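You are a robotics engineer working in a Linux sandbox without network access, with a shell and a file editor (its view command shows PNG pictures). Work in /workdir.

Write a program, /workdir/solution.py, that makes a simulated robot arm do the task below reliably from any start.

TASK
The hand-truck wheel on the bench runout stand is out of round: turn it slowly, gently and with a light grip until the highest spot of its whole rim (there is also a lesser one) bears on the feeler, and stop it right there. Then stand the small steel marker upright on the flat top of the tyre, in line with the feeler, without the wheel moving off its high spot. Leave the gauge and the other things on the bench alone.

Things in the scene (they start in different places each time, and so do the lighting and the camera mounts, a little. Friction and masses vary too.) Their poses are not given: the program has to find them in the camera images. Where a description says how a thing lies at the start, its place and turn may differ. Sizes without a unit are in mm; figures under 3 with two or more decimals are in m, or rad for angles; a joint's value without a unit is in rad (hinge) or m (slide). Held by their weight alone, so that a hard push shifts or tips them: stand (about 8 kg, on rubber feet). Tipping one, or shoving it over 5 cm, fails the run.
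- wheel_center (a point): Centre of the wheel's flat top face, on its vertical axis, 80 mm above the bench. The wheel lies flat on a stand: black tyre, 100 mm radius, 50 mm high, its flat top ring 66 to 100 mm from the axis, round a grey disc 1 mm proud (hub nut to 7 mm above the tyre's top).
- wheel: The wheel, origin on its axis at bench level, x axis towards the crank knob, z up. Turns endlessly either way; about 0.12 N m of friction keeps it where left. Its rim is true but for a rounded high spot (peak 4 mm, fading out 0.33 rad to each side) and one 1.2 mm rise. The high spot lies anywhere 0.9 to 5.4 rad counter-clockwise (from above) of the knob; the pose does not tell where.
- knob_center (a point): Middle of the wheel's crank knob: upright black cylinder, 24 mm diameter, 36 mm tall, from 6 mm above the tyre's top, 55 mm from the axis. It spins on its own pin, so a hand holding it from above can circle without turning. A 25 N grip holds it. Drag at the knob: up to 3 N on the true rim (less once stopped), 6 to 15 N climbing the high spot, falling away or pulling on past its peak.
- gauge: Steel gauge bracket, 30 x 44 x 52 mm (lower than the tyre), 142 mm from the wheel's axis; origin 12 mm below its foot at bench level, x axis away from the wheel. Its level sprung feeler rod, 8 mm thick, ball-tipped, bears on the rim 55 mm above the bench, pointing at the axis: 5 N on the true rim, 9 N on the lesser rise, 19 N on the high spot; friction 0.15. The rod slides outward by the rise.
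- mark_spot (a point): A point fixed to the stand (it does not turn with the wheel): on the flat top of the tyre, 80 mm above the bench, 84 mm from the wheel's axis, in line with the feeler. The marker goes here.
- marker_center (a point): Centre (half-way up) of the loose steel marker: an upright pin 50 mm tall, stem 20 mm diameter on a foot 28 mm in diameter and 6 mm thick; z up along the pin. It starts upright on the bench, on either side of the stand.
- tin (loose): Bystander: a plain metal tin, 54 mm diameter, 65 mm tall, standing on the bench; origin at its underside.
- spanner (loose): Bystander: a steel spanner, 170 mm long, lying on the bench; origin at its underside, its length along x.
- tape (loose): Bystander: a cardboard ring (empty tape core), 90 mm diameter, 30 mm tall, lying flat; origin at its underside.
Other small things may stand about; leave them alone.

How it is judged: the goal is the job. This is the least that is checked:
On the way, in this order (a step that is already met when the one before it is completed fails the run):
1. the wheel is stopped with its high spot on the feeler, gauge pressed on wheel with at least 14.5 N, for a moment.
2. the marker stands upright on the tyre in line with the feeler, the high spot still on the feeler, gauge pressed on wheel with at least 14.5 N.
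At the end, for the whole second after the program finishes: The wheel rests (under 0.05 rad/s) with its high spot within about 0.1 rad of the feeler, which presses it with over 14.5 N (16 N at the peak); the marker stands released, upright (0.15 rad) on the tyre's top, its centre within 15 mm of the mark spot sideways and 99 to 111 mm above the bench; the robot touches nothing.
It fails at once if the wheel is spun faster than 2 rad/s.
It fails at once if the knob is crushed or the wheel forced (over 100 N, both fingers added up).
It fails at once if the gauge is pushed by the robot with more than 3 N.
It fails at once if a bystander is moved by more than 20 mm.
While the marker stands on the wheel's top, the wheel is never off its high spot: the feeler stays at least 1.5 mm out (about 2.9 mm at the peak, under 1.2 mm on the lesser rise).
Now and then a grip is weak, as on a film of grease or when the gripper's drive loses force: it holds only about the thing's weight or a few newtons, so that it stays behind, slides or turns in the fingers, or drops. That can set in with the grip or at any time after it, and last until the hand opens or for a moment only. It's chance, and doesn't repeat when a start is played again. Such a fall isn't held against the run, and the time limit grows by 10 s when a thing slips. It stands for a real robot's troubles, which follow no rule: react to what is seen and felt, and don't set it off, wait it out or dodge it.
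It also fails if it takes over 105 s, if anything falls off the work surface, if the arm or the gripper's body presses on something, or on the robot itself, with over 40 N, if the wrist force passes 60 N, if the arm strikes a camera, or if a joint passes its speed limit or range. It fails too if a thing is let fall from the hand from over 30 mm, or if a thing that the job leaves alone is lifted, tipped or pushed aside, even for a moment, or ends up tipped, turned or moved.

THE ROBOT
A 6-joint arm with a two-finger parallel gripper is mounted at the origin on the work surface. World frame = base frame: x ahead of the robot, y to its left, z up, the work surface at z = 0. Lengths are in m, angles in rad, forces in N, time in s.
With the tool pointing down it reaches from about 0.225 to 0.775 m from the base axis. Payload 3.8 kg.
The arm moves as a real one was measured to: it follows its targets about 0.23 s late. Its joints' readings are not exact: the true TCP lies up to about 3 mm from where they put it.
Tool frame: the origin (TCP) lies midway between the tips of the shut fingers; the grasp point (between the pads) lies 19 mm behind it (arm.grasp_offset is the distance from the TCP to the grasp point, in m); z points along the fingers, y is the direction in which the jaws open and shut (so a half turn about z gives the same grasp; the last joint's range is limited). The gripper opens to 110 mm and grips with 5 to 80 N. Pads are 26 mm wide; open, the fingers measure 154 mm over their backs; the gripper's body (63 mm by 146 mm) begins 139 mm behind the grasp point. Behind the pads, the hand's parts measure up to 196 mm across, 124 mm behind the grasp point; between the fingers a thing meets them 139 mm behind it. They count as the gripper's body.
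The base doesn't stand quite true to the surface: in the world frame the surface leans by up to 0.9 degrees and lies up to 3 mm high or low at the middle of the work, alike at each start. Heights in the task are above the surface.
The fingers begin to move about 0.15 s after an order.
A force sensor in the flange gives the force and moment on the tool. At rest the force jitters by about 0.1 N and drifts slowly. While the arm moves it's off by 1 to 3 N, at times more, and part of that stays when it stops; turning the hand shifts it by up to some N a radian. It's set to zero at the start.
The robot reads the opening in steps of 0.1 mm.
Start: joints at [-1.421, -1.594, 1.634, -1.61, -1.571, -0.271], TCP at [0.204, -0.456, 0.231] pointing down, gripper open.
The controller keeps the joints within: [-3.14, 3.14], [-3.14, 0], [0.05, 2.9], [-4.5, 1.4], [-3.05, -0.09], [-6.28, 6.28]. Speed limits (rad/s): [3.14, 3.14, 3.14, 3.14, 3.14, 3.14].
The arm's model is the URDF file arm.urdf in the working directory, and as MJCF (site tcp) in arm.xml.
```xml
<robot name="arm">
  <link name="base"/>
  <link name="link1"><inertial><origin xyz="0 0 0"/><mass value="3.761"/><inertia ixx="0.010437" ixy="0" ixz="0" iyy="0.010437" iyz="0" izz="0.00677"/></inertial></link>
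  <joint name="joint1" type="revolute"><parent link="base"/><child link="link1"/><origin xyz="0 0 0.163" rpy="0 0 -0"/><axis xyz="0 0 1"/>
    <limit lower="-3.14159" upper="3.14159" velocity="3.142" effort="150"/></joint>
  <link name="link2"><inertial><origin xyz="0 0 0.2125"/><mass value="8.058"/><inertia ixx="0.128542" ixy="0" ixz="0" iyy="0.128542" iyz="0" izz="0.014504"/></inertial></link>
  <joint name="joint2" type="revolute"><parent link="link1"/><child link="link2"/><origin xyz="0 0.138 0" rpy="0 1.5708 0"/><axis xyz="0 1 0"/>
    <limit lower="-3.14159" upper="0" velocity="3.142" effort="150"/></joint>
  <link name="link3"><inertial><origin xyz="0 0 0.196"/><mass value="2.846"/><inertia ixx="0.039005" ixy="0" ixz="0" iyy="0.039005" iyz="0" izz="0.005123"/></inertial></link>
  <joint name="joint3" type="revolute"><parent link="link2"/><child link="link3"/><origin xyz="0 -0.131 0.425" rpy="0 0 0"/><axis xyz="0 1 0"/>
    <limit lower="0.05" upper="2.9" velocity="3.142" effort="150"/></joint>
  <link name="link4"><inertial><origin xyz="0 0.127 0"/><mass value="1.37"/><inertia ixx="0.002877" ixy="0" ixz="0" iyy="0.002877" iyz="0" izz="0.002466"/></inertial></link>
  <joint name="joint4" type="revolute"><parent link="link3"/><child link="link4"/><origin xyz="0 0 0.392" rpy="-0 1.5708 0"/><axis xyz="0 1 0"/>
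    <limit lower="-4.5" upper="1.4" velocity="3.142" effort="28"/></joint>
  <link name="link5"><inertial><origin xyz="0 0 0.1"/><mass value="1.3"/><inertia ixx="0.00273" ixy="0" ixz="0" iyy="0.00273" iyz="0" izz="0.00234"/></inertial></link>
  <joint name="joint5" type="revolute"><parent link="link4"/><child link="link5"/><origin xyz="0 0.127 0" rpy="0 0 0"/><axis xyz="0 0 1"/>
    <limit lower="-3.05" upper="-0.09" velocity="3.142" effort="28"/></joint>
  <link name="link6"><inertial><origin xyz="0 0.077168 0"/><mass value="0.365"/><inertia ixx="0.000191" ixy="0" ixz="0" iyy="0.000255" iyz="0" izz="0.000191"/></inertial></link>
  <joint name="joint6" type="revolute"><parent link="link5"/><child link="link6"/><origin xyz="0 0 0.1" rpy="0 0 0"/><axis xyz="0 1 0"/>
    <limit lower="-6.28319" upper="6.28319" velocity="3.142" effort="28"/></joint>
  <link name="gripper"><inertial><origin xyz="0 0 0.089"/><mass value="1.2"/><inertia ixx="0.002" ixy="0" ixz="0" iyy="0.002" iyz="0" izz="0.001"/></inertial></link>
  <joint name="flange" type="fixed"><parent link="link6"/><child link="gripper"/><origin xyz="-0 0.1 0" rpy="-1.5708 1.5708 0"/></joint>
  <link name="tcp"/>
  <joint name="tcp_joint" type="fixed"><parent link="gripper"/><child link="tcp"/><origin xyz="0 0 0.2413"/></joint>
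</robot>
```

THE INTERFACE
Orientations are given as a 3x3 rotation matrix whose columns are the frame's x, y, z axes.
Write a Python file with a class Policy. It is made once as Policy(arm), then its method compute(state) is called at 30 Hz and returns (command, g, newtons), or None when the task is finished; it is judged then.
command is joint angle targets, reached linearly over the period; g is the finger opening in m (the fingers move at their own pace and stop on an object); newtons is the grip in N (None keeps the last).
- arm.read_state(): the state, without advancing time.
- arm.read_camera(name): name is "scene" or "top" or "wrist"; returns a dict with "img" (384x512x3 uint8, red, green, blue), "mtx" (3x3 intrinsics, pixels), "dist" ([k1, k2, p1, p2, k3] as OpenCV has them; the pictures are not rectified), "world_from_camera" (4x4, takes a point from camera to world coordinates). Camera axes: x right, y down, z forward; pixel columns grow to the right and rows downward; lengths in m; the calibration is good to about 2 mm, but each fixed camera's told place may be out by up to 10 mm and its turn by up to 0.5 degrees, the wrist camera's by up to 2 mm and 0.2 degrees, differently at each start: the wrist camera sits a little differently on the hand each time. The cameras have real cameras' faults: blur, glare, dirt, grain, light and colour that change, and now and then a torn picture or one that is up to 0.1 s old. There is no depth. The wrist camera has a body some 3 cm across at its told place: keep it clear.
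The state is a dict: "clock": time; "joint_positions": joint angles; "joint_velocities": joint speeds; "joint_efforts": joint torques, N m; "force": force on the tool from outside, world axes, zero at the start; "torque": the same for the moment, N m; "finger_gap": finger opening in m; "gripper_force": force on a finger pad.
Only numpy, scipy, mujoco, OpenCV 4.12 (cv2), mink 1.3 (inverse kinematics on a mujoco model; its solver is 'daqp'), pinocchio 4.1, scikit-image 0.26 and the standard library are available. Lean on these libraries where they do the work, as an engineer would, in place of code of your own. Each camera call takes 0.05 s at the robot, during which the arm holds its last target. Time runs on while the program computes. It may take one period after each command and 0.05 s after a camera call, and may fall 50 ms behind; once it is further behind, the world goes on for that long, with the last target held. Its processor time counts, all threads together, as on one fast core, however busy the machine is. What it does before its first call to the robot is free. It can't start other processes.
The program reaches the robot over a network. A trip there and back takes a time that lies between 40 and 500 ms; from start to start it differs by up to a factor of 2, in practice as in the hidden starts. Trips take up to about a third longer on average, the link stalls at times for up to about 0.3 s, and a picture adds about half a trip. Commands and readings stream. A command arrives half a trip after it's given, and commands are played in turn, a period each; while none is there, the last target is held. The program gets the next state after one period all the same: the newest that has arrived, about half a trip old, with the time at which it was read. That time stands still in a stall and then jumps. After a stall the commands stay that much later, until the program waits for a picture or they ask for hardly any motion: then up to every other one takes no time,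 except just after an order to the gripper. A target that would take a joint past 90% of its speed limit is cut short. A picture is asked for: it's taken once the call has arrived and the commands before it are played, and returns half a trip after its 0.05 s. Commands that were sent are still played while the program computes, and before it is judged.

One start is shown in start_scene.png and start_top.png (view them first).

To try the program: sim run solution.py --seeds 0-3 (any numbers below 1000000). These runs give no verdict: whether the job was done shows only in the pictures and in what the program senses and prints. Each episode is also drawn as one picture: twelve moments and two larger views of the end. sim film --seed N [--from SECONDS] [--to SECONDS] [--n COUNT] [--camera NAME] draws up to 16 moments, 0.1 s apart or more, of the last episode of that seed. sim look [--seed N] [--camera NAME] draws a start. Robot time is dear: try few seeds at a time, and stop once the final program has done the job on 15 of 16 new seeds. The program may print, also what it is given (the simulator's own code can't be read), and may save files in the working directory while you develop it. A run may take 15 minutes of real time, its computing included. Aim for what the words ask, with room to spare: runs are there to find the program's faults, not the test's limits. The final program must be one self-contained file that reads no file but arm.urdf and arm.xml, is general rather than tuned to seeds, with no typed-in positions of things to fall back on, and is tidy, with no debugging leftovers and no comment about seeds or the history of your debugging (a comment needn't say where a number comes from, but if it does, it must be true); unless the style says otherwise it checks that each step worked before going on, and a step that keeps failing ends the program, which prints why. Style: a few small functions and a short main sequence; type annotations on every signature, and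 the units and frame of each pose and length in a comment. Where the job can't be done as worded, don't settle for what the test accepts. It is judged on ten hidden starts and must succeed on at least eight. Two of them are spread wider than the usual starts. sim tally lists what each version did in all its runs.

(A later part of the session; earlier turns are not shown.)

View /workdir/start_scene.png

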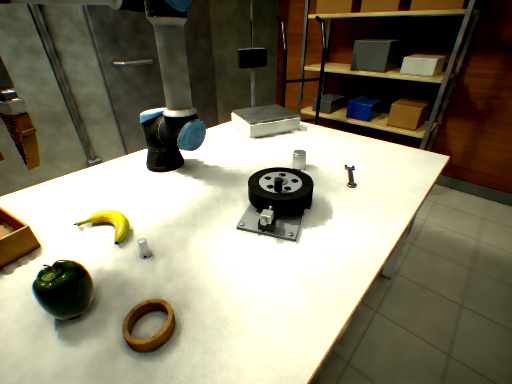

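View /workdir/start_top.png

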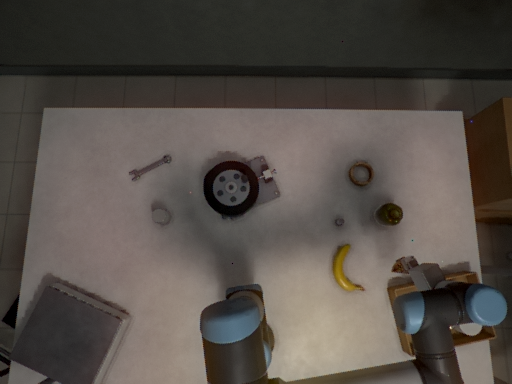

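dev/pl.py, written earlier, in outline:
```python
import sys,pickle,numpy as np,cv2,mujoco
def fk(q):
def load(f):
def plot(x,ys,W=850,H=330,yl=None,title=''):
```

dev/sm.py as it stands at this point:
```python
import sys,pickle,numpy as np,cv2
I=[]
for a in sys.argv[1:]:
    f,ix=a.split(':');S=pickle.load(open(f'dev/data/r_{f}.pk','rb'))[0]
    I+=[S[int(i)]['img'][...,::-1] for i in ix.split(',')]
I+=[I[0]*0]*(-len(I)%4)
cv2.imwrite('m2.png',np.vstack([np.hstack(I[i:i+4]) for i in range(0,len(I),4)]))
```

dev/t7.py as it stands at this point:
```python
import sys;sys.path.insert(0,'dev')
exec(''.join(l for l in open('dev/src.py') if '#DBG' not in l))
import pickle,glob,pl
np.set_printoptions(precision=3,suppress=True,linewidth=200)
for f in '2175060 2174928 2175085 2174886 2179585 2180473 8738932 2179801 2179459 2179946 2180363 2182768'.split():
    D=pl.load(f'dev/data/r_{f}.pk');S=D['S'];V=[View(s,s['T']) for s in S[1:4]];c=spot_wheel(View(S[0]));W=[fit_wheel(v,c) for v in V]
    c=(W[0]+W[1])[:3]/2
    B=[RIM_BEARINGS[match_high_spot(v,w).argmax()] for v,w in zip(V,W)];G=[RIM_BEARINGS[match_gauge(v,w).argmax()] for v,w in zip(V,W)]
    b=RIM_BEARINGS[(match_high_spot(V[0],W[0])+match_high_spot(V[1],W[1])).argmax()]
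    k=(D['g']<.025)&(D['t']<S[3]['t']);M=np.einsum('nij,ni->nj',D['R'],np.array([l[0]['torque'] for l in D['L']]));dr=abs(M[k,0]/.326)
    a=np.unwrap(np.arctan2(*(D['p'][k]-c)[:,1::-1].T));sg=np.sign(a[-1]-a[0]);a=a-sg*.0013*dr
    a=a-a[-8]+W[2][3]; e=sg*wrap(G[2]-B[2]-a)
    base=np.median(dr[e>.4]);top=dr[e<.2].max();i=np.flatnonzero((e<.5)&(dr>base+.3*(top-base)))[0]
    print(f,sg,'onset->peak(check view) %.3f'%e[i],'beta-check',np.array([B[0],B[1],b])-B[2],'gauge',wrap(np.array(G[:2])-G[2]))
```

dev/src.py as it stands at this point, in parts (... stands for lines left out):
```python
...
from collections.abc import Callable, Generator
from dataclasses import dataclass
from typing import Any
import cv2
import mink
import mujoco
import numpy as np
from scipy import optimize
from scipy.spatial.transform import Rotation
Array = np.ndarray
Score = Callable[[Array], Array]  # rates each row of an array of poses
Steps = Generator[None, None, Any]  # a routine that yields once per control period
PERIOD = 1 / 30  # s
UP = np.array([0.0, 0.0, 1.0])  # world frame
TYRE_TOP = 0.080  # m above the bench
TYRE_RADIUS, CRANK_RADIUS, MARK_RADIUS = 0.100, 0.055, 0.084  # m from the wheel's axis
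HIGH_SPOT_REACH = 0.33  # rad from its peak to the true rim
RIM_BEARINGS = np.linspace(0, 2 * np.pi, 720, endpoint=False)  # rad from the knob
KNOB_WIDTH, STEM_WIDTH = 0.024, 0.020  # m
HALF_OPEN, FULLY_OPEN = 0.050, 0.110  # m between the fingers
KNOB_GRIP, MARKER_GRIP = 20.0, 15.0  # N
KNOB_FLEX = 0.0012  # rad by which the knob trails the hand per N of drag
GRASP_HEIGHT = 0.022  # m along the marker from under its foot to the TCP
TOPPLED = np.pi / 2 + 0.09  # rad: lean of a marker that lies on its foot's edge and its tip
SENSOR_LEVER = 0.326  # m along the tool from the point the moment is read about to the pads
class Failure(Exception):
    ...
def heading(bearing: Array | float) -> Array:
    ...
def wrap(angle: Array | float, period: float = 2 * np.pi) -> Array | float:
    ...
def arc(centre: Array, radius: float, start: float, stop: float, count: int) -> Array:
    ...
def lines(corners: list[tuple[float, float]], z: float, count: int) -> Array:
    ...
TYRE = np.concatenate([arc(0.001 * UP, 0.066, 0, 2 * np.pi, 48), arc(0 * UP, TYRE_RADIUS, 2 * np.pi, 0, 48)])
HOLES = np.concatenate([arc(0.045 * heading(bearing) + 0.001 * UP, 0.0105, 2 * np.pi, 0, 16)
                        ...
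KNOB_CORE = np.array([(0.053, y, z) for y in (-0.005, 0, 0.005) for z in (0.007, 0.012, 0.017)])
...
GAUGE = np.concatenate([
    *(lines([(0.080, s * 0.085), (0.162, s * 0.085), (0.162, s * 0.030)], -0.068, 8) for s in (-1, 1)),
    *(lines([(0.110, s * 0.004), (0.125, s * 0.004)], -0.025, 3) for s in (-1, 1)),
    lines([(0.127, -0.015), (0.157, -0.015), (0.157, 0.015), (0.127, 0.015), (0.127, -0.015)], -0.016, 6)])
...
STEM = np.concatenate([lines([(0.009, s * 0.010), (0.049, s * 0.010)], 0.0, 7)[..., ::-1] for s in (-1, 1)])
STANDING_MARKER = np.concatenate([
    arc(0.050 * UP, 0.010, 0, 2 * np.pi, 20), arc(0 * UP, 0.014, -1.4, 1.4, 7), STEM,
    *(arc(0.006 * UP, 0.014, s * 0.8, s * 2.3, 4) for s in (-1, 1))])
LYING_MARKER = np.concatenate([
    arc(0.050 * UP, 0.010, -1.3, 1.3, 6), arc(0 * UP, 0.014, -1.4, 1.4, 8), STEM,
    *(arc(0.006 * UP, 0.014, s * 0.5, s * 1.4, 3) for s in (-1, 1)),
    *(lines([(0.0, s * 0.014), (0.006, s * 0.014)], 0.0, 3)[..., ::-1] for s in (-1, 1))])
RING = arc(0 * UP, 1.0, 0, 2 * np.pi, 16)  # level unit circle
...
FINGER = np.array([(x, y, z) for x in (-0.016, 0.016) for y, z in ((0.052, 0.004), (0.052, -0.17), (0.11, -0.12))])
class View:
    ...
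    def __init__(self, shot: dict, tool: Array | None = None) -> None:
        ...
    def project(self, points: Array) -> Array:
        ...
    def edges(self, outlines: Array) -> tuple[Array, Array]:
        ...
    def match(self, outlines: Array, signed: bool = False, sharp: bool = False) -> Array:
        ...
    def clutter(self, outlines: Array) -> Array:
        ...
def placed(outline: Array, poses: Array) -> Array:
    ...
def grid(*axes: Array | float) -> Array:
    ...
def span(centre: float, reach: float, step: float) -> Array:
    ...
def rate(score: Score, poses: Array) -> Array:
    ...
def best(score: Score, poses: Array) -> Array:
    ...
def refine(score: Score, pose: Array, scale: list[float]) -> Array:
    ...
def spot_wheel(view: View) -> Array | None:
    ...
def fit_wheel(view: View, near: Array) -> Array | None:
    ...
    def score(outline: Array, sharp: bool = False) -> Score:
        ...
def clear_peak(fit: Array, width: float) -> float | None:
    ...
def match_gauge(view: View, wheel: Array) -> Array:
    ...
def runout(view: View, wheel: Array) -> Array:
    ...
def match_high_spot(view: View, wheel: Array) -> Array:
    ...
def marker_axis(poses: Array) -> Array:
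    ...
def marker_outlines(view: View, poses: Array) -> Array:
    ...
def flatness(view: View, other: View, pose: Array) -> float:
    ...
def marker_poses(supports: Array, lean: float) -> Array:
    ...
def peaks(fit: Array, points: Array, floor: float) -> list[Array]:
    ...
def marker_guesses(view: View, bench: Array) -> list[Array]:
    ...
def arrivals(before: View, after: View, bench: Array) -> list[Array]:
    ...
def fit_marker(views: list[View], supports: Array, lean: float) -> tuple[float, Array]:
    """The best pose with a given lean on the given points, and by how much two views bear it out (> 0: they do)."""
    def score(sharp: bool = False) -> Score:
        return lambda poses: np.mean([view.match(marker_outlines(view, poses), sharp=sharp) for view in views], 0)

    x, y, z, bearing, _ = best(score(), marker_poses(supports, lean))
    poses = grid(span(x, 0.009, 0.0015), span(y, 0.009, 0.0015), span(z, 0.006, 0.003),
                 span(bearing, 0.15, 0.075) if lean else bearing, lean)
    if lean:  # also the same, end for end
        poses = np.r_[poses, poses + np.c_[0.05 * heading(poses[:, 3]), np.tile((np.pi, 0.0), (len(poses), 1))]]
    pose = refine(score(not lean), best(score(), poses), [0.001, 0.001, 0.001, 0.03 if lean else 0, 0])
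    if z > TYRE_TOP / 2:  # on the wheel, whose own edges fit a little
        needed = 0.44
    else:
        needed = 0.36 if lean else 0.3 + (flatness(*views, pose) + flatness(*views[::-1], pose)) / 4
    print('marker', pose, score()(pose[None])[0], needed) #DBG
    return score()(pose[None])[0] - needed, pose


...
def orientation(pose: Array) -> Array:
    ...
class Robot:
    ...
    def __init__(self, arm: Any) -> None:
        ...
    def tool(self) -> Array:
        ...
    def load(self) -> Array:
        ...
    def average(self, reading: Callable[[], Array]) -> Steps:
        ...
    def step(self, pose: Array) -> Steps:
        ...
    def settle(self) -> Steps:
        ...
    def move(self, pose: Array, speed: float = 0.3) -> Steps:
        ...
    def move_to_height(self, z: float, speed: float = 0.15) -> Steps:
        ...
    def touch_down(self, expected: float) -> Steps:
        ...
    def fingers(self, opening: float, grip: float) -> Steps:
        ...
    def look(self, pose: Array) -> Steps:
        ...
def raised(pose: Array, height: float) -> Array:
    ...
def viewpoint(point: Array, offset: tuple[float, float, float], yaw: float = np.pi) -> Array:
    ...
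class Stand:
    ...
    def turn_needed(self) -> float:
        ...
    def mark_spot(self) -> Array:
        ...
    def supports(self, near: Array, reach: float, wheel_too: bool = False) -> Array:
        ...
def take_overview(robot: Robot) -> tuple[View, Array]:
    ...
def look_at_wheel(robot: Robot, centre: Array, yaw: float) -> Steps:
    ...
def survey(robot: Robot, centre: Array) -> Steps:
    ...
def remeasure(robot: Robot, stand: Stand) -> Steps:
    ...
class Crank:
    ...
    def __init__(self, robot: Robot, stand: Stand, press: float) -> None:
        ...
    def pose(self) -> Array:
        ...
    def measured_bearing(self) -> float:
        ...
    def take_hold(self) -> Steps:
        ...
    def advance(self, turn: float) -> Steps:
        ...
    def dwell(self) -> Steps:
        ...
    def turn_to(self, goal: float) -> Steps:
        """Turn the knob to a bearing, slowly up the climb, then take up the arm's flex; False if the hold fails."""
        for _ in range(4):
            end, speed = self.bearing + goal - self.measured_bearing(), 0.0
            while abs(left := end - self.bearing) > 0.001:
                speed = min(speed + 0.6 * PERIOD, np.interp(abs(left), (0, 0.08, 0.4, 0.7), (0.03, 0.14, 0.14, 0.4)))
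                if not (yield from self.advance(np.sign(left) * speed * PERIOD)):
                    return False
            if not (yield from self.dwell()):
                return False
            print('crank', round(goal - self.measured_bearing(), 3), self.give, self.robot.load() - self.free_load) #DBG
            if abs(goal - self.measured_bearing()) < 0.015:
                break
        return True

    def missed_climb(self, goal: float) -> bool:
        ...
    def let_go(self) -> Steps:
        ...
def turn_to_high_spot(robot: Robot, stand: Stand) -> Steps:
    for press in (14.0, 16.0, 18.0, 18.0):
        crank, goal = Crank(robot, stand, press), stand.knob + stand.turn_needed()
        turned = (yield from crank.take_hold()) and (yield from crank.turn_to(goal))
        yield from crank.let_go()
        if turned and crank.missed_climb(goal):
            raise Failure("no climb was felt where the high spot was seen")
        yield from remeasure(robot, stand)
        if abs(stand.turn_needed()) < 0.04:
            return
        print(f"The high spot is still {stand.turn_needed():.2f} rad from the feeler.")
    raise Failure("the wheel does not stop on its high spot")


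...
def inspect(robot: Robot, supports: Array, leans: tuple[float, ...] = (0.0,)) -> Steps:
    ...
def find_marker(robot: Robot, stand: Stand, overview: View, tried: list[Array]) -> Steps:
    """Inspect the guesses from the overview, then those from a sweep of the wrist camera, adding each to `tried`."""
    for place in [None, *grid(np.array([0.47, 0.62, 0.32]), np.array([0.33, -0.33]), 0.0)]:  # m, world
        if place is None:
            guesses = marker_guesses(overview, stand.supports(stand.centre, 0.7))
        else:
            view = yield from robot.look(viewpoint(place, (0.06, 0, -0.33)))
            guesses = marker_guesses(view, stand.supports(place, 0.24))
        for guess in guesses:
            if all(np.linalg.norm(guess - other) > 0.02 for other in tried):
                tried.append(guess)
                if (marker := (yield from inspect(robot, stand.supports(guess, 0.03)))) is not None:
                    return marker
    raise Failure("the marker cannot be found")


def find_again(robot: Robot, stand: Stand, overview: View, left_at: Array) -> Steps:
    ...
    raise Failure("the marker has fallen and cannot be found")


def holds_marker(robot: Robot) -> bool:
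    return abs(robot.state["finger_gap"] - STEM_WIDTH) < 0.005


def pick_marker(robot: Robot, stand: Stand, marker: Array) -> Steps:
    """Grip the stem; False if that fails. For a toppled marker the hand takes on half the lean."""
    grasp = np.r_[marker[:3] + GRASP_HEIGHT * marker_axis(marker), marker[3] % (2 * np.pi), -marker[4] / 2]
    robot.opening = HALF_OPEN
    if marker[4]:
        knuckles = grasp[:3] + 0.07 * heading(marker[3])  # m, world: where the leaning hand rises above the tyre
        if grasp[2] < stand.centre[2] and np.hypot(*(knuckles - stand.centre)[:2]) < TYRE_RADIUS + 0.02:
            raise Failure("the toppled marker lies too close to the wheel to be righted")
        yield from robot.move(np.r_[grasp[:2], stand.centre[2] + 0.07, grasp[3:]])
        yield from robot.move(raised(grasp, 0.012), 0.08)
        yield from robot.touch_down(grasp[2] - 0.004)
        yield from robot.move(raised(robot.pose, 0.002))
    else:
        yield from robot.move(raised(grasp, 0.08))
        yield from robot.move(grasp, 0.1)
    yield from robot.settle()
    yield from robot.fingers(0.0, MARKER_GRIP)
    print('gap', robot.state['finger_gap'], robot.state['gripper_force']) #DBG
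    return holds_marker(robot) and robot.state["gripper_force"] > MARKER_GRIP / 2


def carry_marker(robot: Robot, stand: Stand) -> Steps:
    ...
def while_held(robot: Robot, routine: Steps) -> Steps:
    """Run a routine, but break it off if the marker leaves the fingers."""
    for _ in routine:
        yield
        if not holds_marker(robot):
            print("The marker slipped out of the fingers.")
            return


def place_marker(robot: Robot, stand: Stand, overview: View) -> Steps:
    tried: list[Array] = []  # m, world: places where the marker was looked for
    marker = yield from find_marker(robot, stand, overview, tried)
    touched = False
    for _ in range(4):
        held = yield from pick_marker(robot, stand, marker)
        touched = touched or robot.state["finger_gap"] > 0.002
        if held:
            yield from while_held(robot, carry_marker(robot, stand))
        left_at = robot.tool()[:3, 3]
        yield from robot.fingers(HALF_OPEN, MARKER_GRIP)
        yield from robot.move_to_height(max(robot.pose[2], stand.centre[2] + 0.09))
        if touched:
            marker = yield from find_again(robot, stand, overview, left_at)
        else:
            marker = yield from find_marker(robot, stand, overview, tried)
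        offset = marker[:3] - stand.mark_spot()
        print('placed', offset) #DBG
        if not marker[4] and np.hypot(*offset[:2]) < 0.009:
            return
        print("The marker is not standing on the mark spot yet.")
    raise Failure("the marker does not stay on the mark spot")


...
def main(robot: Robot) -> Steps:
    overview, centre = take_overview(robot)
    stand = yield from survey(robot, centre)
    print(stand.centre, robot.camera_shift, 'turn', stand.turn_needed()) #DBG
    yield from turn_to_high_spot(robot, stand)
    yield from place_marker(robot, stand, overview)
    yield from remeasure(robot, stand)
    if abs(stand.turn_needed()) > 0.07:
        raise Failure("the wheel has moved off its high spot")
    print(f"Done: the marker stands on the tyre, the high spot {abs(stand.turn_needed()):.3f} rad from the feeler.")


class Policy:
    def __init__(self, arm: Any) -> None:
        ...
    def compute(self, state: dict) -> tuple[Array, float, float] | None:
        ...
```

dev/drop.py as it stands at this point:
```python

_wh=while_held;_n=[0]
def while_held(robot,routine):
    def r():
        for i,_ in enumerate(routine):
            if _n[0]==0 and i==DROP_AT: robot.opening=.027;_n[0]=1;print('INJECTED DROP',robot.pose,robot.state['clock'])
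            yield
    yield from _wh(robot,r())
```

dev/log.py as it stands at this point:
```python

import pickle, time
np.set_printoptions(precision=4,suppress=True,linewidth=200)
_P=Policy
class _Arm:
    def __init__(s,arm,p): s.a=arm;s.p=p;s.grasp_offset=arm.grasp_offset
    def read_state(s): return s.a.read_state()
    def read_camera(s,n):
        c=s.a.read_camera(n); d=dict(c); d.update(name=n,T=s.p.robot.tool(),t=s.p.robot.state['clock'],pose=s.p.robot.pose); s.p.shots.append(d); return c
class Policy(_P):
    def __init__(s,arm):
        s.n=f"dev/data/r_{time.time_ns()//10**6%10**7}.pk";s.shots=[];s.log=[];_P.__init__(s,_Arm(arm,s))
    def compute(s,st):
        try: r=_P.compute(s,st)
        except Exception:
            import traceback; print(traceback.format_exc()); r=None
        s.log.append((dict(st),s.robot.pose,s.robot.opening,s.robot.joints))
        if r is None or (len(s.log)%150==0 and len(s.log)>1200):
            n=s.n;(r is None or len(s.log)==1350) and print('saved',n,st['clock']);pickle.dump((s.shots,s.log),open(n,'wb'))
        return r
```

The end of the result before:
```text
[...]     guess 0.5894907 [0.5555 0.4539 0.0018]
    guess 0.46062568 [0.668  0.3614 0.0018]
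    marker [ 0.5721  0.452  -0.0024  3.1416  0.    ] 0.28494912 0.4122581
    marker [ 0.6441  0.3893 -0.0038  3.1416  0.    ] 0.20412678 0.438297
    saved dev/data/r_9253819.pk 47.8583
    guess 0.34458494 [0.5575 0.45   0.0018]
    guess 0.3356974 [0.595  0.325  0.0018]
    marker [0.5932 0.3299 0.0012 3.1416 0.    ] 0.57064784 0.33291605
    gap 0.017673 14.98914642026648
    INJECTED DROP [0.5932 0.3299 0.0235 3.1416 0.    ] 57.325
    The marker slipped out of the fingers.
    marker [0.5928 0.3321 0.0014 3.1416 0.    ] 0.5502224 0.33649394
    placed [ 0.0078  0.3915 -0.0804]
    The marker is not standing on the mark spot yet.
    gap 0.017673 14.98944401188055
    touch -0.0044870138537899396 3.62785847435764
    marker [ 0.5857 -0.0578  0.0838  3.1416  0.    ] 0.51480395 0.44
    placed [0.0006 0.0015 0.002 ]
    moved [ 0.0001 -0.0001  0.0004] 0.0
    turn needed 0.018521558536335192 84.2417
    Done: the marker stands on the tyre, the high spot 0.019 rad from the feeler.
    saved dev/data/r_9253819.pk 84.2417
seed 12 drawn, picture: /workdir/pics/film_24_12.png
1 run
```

```bash
cd /workdir; cat > dev/p4.py <<'E'
from pl import *
cols=[]
for f,c,t0,t1 in(('2179946',(.6025,-.0353),30,39),('2179801',(.5752,-.0593),31,46)):
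    D=load(f'dev/data/r_{f}.pk');k=(D['t']>t0)&(D['t']<t1)
    M=np.array([l[0]['torque'] for l in D['L']]);Mt=np.einsum('nij,ni->nj',D['R'],M)[k];t=D['t'][k]
    a=np.arctan2(D['p'][k,1]-c[1],D['p'][k,0]-c[0]);b=np.arctan2(D['cmd'][k,1]-c[1],D['cmd'][k,0]-c[0])
    cols.append(np.vstack([plot(t,[Mt[:,1]/.326,-Mt[:,0]/.326,D['Ft'][k,2],Mt[:,2]*10]),plot(t,[a,b],yl=(np.median(a)-.1,np.median(a)+.1)),plot(t,[D['p'][k,2]*1e3,D['cmd'][k,2]*1e3],yl=(84,92))]))
cv2.imwrite('m.png',np.hstack(cols))
E
python dev/p4.py; python dev/sm.py 9253819:0,5,6,9
```

View /workdir/m.png

View /workdir/m2.png

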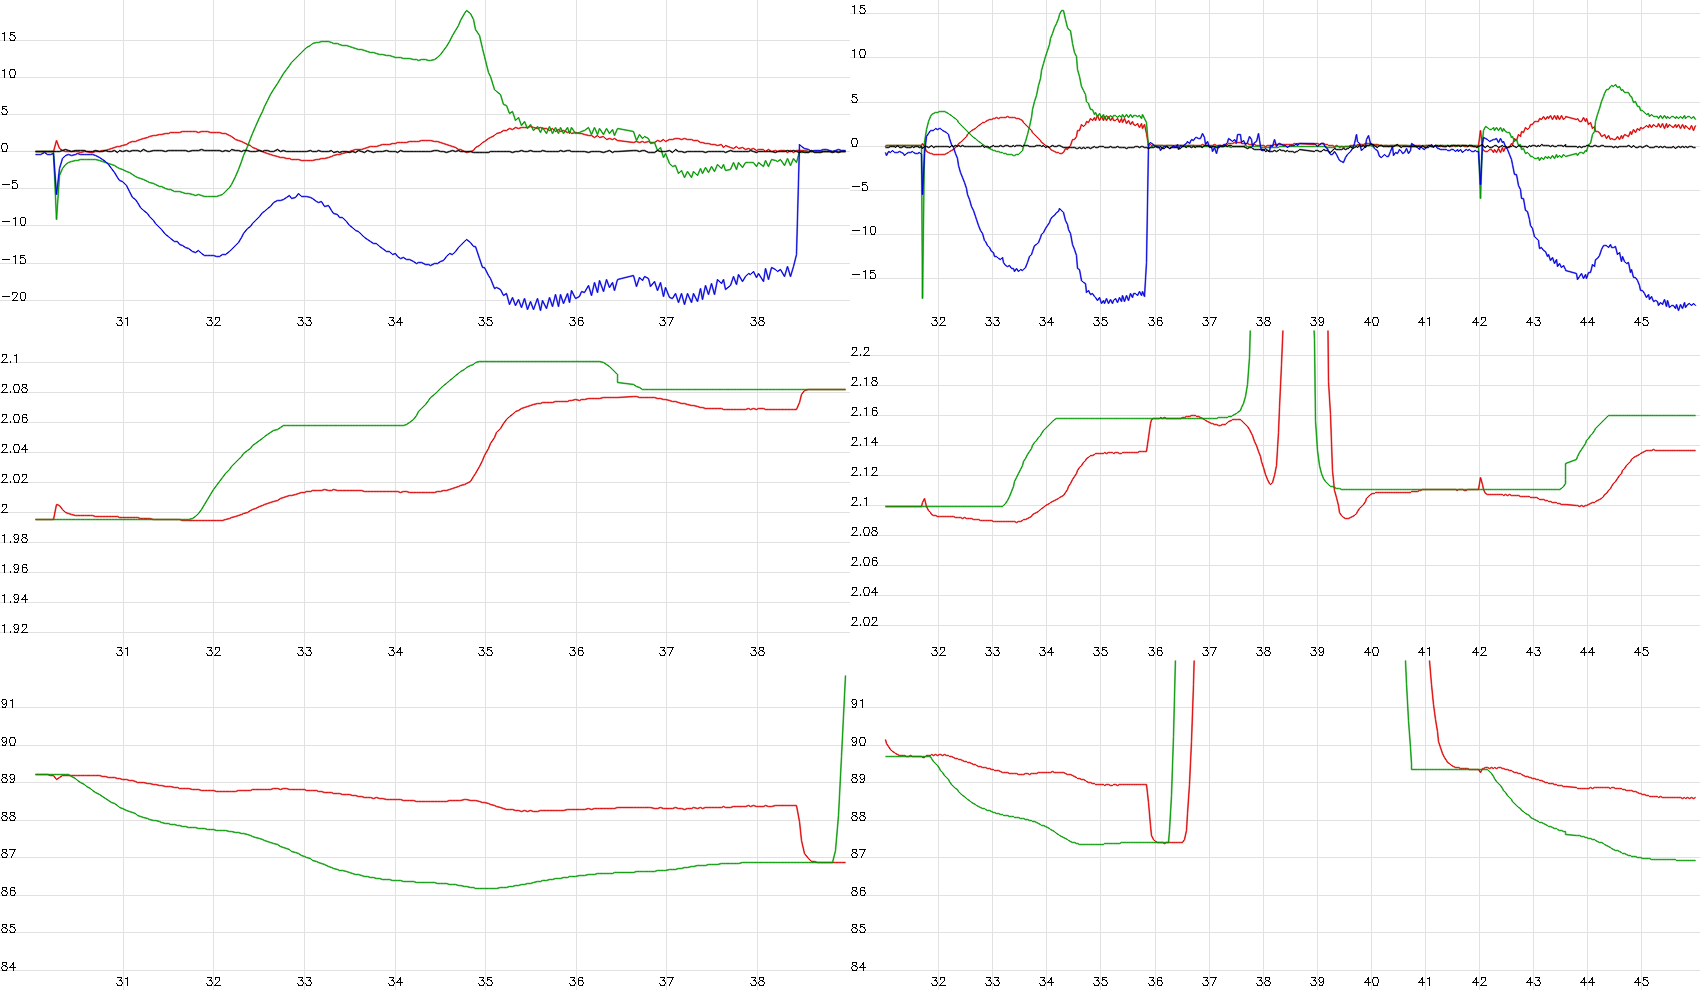

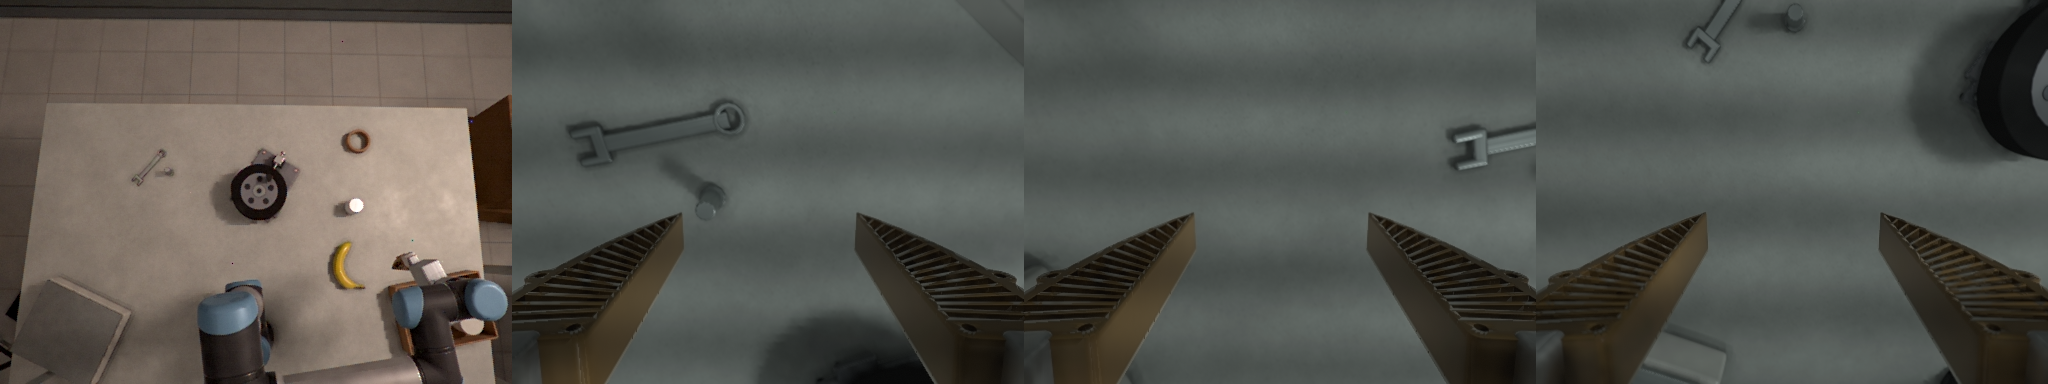

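```bash
cd /workdir; python - <<'E'
s=open('dev/src.py').read()
def R(a,b):
    global s
    assert s.count(a)==1,a
    s=s.replace(a,b)
def B(a,b,new):
    global s
    s=s[:s.index(a)]+new+s[s.index(b):]
B("def pick_marker(","def while_held(",'''def grip_marker(robot: Robot) -> Steps:
    """Close the fingers; False unless they hold the stem firmly."""
    yield from robot.settle()
    yield from robot.fingers(0.0, MARKER_GRIP)
    print('gap', robot.state['finger_gap'], robot.state['gripper_force']) #DBG
    return holds_marker(robot) and robot.state["gripper_force"] > MARKER_GRIP / 2


def pick_marker(robot: Robot, stand: Stand, marker: Array) -> Steps:
    """Grip the stem from straight above; False if that fails."""
    grasp = np.r_[marker[:3] + GRASP_HEIGHT * marker_axis(marker), marker[3] % (2 * np.pi), 0.0]
    robot.opening = HALF_OPEN
    yield from robot.move(np.r_[grasp[:2], stand.centre[2] + 0.07, grasp[3:]])
    yield from robot.move(grasp, 0.12)
    if marker[4]:  # toppled: feel for what it lies on
        yield from robot.touch_down(grasp[2] - 0.012)
        yield from robot.move(raised(robot.pose, 0.002))
    return (yield from grip_marker(robot))


def carry(robot: Robot, stand: Stand, goal: Array) -> Steps:
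    """Carry the marker to a hand pose, high enough to clear the knob, and set it down by touch."""
    above = np.r_[goal[:2], stand.centre[2] + 0.08, goal[3:]]
    yield from robot.move_to_height(above[2])
    yield from robot.move(above, 0.25)
    yield from robot.move(raised(goal, 0.02), 0.12)
    yield from robot.touch_down(goal[2])


def regrip_toppled(robot: Robot, stand: Stand, free_place: Array) -> Steps:
    """Lay the held marker on a free place (m, world), tip towards the base, and grip it again from a slant.

    Pitching the hand as far the other way then stands the marker up. False if the grip fails.
    """
    inwards = np.pi + np.arctan2(free_place[1], free_place[0])
    if not (yield from while_held(robot, carry(robot, stand, np.r_[free_place + 0.002 * UP, inwards, 0.0]))):
        return False
    yield from robot.fingers(HALF_OPEN, MARKER_GRIP)
    yield from robot.move(robot.pose + (0, 0, 0.011, 0, -TOPPLED / 2))  # up, to keep the pads' corners clear
    return (yield from grip_marker(robot))


def carry_to_spot(robot: Robot, stand: Stand) -> Steps:
    yaw, pitch = robot.pose[3:]
    if pitch:
        yaw -= wrap(yaw)  # so that the hand leans towards the base, away from the gauge
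    yield from carry(robot, stand, np.r_[stand.mark_spot() + GRASP_HEIGHT * UP, yaw, -pitch])


''')
R('''    """Run a routine, but break it off if the marker leaves the fingers."""''','''    """Run a routine, but break it off and return False if the marker leaves the fingers."""''')
R('''slipped out of the fingers.")
            return
''','''slipped out of the fingers.")
            return False
    return True
''')
R('''    touched = False
''','''    origin, touched = marker[:3], False
''')
R('''        if held:
            yield from while_held(robot, carry_marker(robot, stand))
''','''        if held and marker[4]:
            held = yield from regrip_toppled(robot, stand, origin)
        if held:
            yield from while_held(robot, carry_to_spot(robot, stand))
''')
R('''            marker = yield from find_marker(robot, stand, overview, tried)
        offset''','''            marker = yield from find_marker(robot, stand, overview, tried)
            origin = marker[:3]
        offset''')
R("abs(stand.turn_needed()) < 0.04:","abs(stand.turn_needed()) < 0.055:")
R("abs(stand.turn_needed()) > 0.07:","abs(stand.turn_needed()) > 0.08:")
R("self.measured_bearing()) < 0.015","self.measured_bearing()) < 0.012")
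R("[0.47, 0.62, 0.32]","[0.49, 0.62, 0.33]")
R("needed = 0.36 if lean","needed = 0.33 if lean")
open('dev/src.py','w').write(s)
s=open('dev/log.py').read()
s=s.replace('s.n=f"dev/data/r_{time.time_ns()//10**6%10**7}.pk";','s.n=f"dev/data/r_{int.from_bytes(os.urandom(3))%10**7}.pk";').replace("import pickle,","import os, pickle,")
open('dev/log.py','w').write(s)
s=open('dev/drop.py').read()
open('dev/drop.py','w').write(s.replace("    yield from _wh(robot,r())","    return (yield from _wh(robot,r()))"))
E
(cat dev/src.py dev/drop.py dev/log.py; echo DROP_AT=54) > dev/run.py; sim run dev/run.py --seeds 9,5,6 | grep -v -e 'wheel \[' -e '  peak '
```

```text
seed 9: ran (98.08 s, 1.62 s of it while the program computed)
  peaks (forces smoothed over 0.04 s; joint_speed as a share of its limit): {'wrist_N': 28.35, 'joint_speed': 0.7}
  printed:
    top 0.93459415
    [ 0.6026 -0.0353  0.0818] [ 0.0002  0.0002 -0.    ] turn 1.0777597305937991
    crank 0.089 [-0.001   0.      0.0035] [ -1.5809 -22.0515 -13.9902]
    crank 0.009 [-0.0012  0.      0.0036] [ -0.4697 -24.7648 -13.3205]
    climb 19.627982365232537 6.3763289591373775 25.420643434332444
    moved [-0.0002 -0.     -0.0005] 0.0
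    turn needed 0.04377167425377326 26.05
    guess 0.35249358 [ 0.59   -0.245   0.0012]
    marker [ 0.5889 -0.2449 -0.0009  3.1416  0.    ] 0.5841586 0.322663
    gap 0.017673 14.99944626528304
    INJECTED DROP [ 0.6173 -0.1404  0.1612  3.1416  0.    ] 43.6
    The marker slipped out of the fingers.
    saved dev/data/r_1515748.pk 48.65
    marker [ 0.6281 -0.109   0.0824  3.1416  0.    ] 0.22187762 0.44
    guess 0.5722928 [ 0.6525 -0.2228  0.0012]
    guess 0.45860744 [ 0.6925 -0.2253  0.0012]
    marker [ 0.6616 -0.2002 -0.0008  3.1416  0.    ] 0.1310598 0.4166746
    marker [ 0.6445 -0.1932  0.0092  5.53    1.6608] 0.5011377 0.33
    placed [-0.0173 -0.2173 -0.072 ]
    The marker is not standing on the mark spot yet.
    touch 0.005996959740772405 3.7783379304860216
    gap 0.017536 14.995822738856077
    touch 0.0012015051469330582 3.643373326911477
    gap 0.017398999999999998 15.000042649917305
    touch 0.0016109378761682558 3.310721429308675
    marker [0.6626 0.0253 0.0837 3.1416 0.    ] 0.5201274 0.44
    placed [0.0007 0.0013 0.0024]
    moved [0.0001 0.0001 0.0004] 0.0
    turn needed 0.0356894027951018 96.3167
    Done: the marker stands on the tyre, the high spot 0.036 rad from the feeler.
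    saved dev/data/r_1515748.pk 96.3167
seed 5: ran (92.62 s, 0.97 s of it while the program computed)
  peaks (forces smoothed over 0.04 s; joint_speed as a share of its limit): {'wrist_N': 26.75, 'joint_speed': 0.74}
  printed:
    top 0.97013503
    [ 0.5593 -0.0261  0.0801] [ 0.001  -0.0003 -0.    ] turn -2.2186099265112524
    crank -0.074 [-0.0018  0.      0.0019] [  0.2658  20.215  -14.1672]
    crank 0.013 [-0.0018  0.      0.0018] [  0.3118  17.0306 -14.1542]
    crank 0.013 [-0.0017  0.      0.0018] [  0.1358  13.579  -14.3329]
    crank 0.014 [-0.0017  0.      0.0018] [  0.1636   9.8755 -13.931 ]
    climb 17.733911202255047 5.789034941077542 21.106604275093044
    moved [ 0.     -0.      0.0001] 0.0
    turn needed 0.034907868548053944 32.45
    guess 0.5308009 [ 0.4868 -0.2611  0.0002]
    guess 0.33243203 [0.6243 0.4164 0.0002]
    marker [ 0.4962 -0.2673 -0.0023  3.1416  0.    ] 0.5174804 0.3244945
    gap 0.017673 15.000155466841534
    INJECTED DROP [ 0.5601 -0.1735  0.1602  3.1416  0.    ] 42.2167
    The marker slipped out of the fingers.
    saved dev/data/r_8119993.pk 46.7417
    marker [ 0.5442 -0.189  -0.0045  3.1416  0.    ] 0.2728372 0.4485901
    guess 0.81890595 [ 0.5243 -0.2111  0.0002]
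    guess 0.28209814 [ 0.5443 -0.1761  0.0002]
    marker [ 0.5437 -0.192  -0.0032  3.1416  0.    ] 0.3039015 0.43554878
    marker [ 0.5198 -0.2064  0.0145  0.6651  1.6608] 0.45461285 0.33
    placed [-0.1042 -0.1268 -0.0657]
    The marker is not standing on the mark spot yet.
    touch 0.0001754023806860277 3.4965654439296148
    gap 0.017536 14.997954871505499
    touch 0.0019719650810100307 3.73101325336701
    gap 0.017398999999999998 14.999668411910534
    touch 0.0038879040559600397 3.123359870925507
    marker [ 0.6244 -0.0782  0.0813  3.1416  0.    ] 0.6036382 0.44
    placed [0.0003 0.0014 0.0011]
    moved [-0.     -0.     -0.0004] 0.0
    turn needed 0.03215917114687494 91.0833
    Done: the marker stands on the tyre, the high spot 0.032 rad from the feeler.
    saved dev/data/r_8119993.pk 91.0833
seed 6: stopped at 115.01 s: out of time (115.01 s, 1.67 s of it while the program computed)
  peaks (forces smoothed over 0.04 s; joint_speed as a share of its limit): {'wrist_N': 24.14, 'joint_speed': 0.74}
  printed:
    top 0.9447093
    [ 0.5752 -0.0593  0.0822] [-0.0008 -0.0005  0.    ] turn 2.095777153190796
    crank 0.079 [-0.0013  0.      0.0028] [ -1.5201 -17.9425 -13.9253]
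    crank -0.001 [-0.0016  0.      0.0028] [ -0.725  -17.8953 -13.9499]
    climb 15.031928318173248 5.21275046553019 20.0690601165255
    moved [-0.     -0.     -0.0003] 0.0
    turn needed 0.01754552371043383 28.4167
    guess 0.57516146 [ 0.5377 -0.3268  0.0019]
    guess 0.41742134 [ 0.3352 -0.3343  0.0019]
    marker [ 0.5395 -0.3261 -0.0037  3.1416  0.    ] 0.55702674 0.31983712
    gap 0.017673 14.998375516443048
    INJECTED DROP [ 0.5829 -0.2362  0.1619  3.1416  0.    ] 38.4917
    The marker slipped out of the fingers.
    marker [ 0.5996 -0.2242 -0.008   3.1416  0.    ] 0.10897076 0.32470134
    guess 0.48388952 [ 0.6052 -0.2418  0.0019]
    guess 0.44207168 [ 0.6377 -0.2693  0.0019]
    saved dev/data/r_112631.pk 47.8833
    marker [ 0.6156 -0.24   -0.0054  3.1416  0.    ] 0.12607232 0.32704315
    marker [ 0.6068 -0.2338  0.0152  5.6483  1.6608] 0.50908524 0.33
    placed [-0.0459 -0.1423 -0.0667]
    The marker is not standing on the mark spot yet.
    touch -0.0006075593191971172 3.522753569323049
    gap 0.016988 14.99995406717062
    The marker slipped out of the fingers.
    marker [ 0.6097 -0.2252  0.0052  3.1416  0.    ] 0.1091019 0.39068916
    guess 0.5757527 [ 0.6252 -0.2493  0.0019]
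    guess 0.48885408 [ 0.5902 -0.2293  0.0019]
    marker [ 0.6547 -0.2326 -0.0034  3.1416  0.    ] 0.13523474 0.42392376
    marker [ 0.5923 -0.2215  0.0165  5.6671  1.6608] 0.52570355 0.33
    placed [-0.0605 -0.13   -0.0655]
    The marker is not standing on the mark spot yet.
    touch -0.0021201134779835207 3.0885168266737604
    gap 0.016988 14.996594097465277
    touch 0.0027842179960456317 3.0053018781652194
    gap 0.01644 15.000145670492202
    touch 0.00046895237899893805 3.499512311480706
seed 5 drawn, picture: /workdir/pics/film_27_5.png
seed 6 drawn, picture: /workdir/pics/film_27_6.png
seed 9 drawn, picture: /workdir/pics/film_27_9.png
3 run
```

```bash
cd /workdir; cat > dev/t9.py <<'E'
exec(''.join(l for l in open('dev/src.py') if '#DBG' not in l))
import pickle,glob
np.set_printoptions(precision=3,suppress=True,linewidth=200)
A=[]
for f in '2175060 2174928 2175085 2174886 2179585 2180473 2179801 2179459 2179946 2180363 2182768 9253819'.split():
    S=pickle.load(open(f'dev/data/r_{f}.pk','rb'))[0];V=[View(s,s['T']) for s in S[1:4]];c=spot_wheel(View(S[0]));o=[]
    for v in V:
        w=fit_wheel(v,c);K=arc(np.array([.055,0,.042]),.012,0,2*np.pi,32);d=span(0,.08,.002)
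        m=v.match(placed(K,grid(*w[:3],w[3]+d)),sharp=True);o.append(d[m.argmax()])
    print(f,np.array(o));A+=o
print(np.median(A),np.mean(A))
E
python dev/t9.py
```

```text
2175060 [ 0.028 -0.008 -0.016]
2174928 [ 0.012 -0.014  0.016]
2175085 [-0.018 -0.006  0.024]
2174886 [-0.02  -0.002  0.01 ]
2179585 [ 0.012 -0.002  0.012]
2180473 [ 0.    -0.01   0.012]
2179801 [ 0.008 -0.016 -0.004]
2179459 [ 0.006 -0.002 -0.03 ]
2179946 [-0.01  -0.008 -0.002]
2180363 [-0.02   0.008 -0.028]
2182768 [-0.02  -0.002 -0.024]
9253819 [-0.02  -0.012  0.04 ]
-0.0029999999999999333 -0.002944444444444377
```

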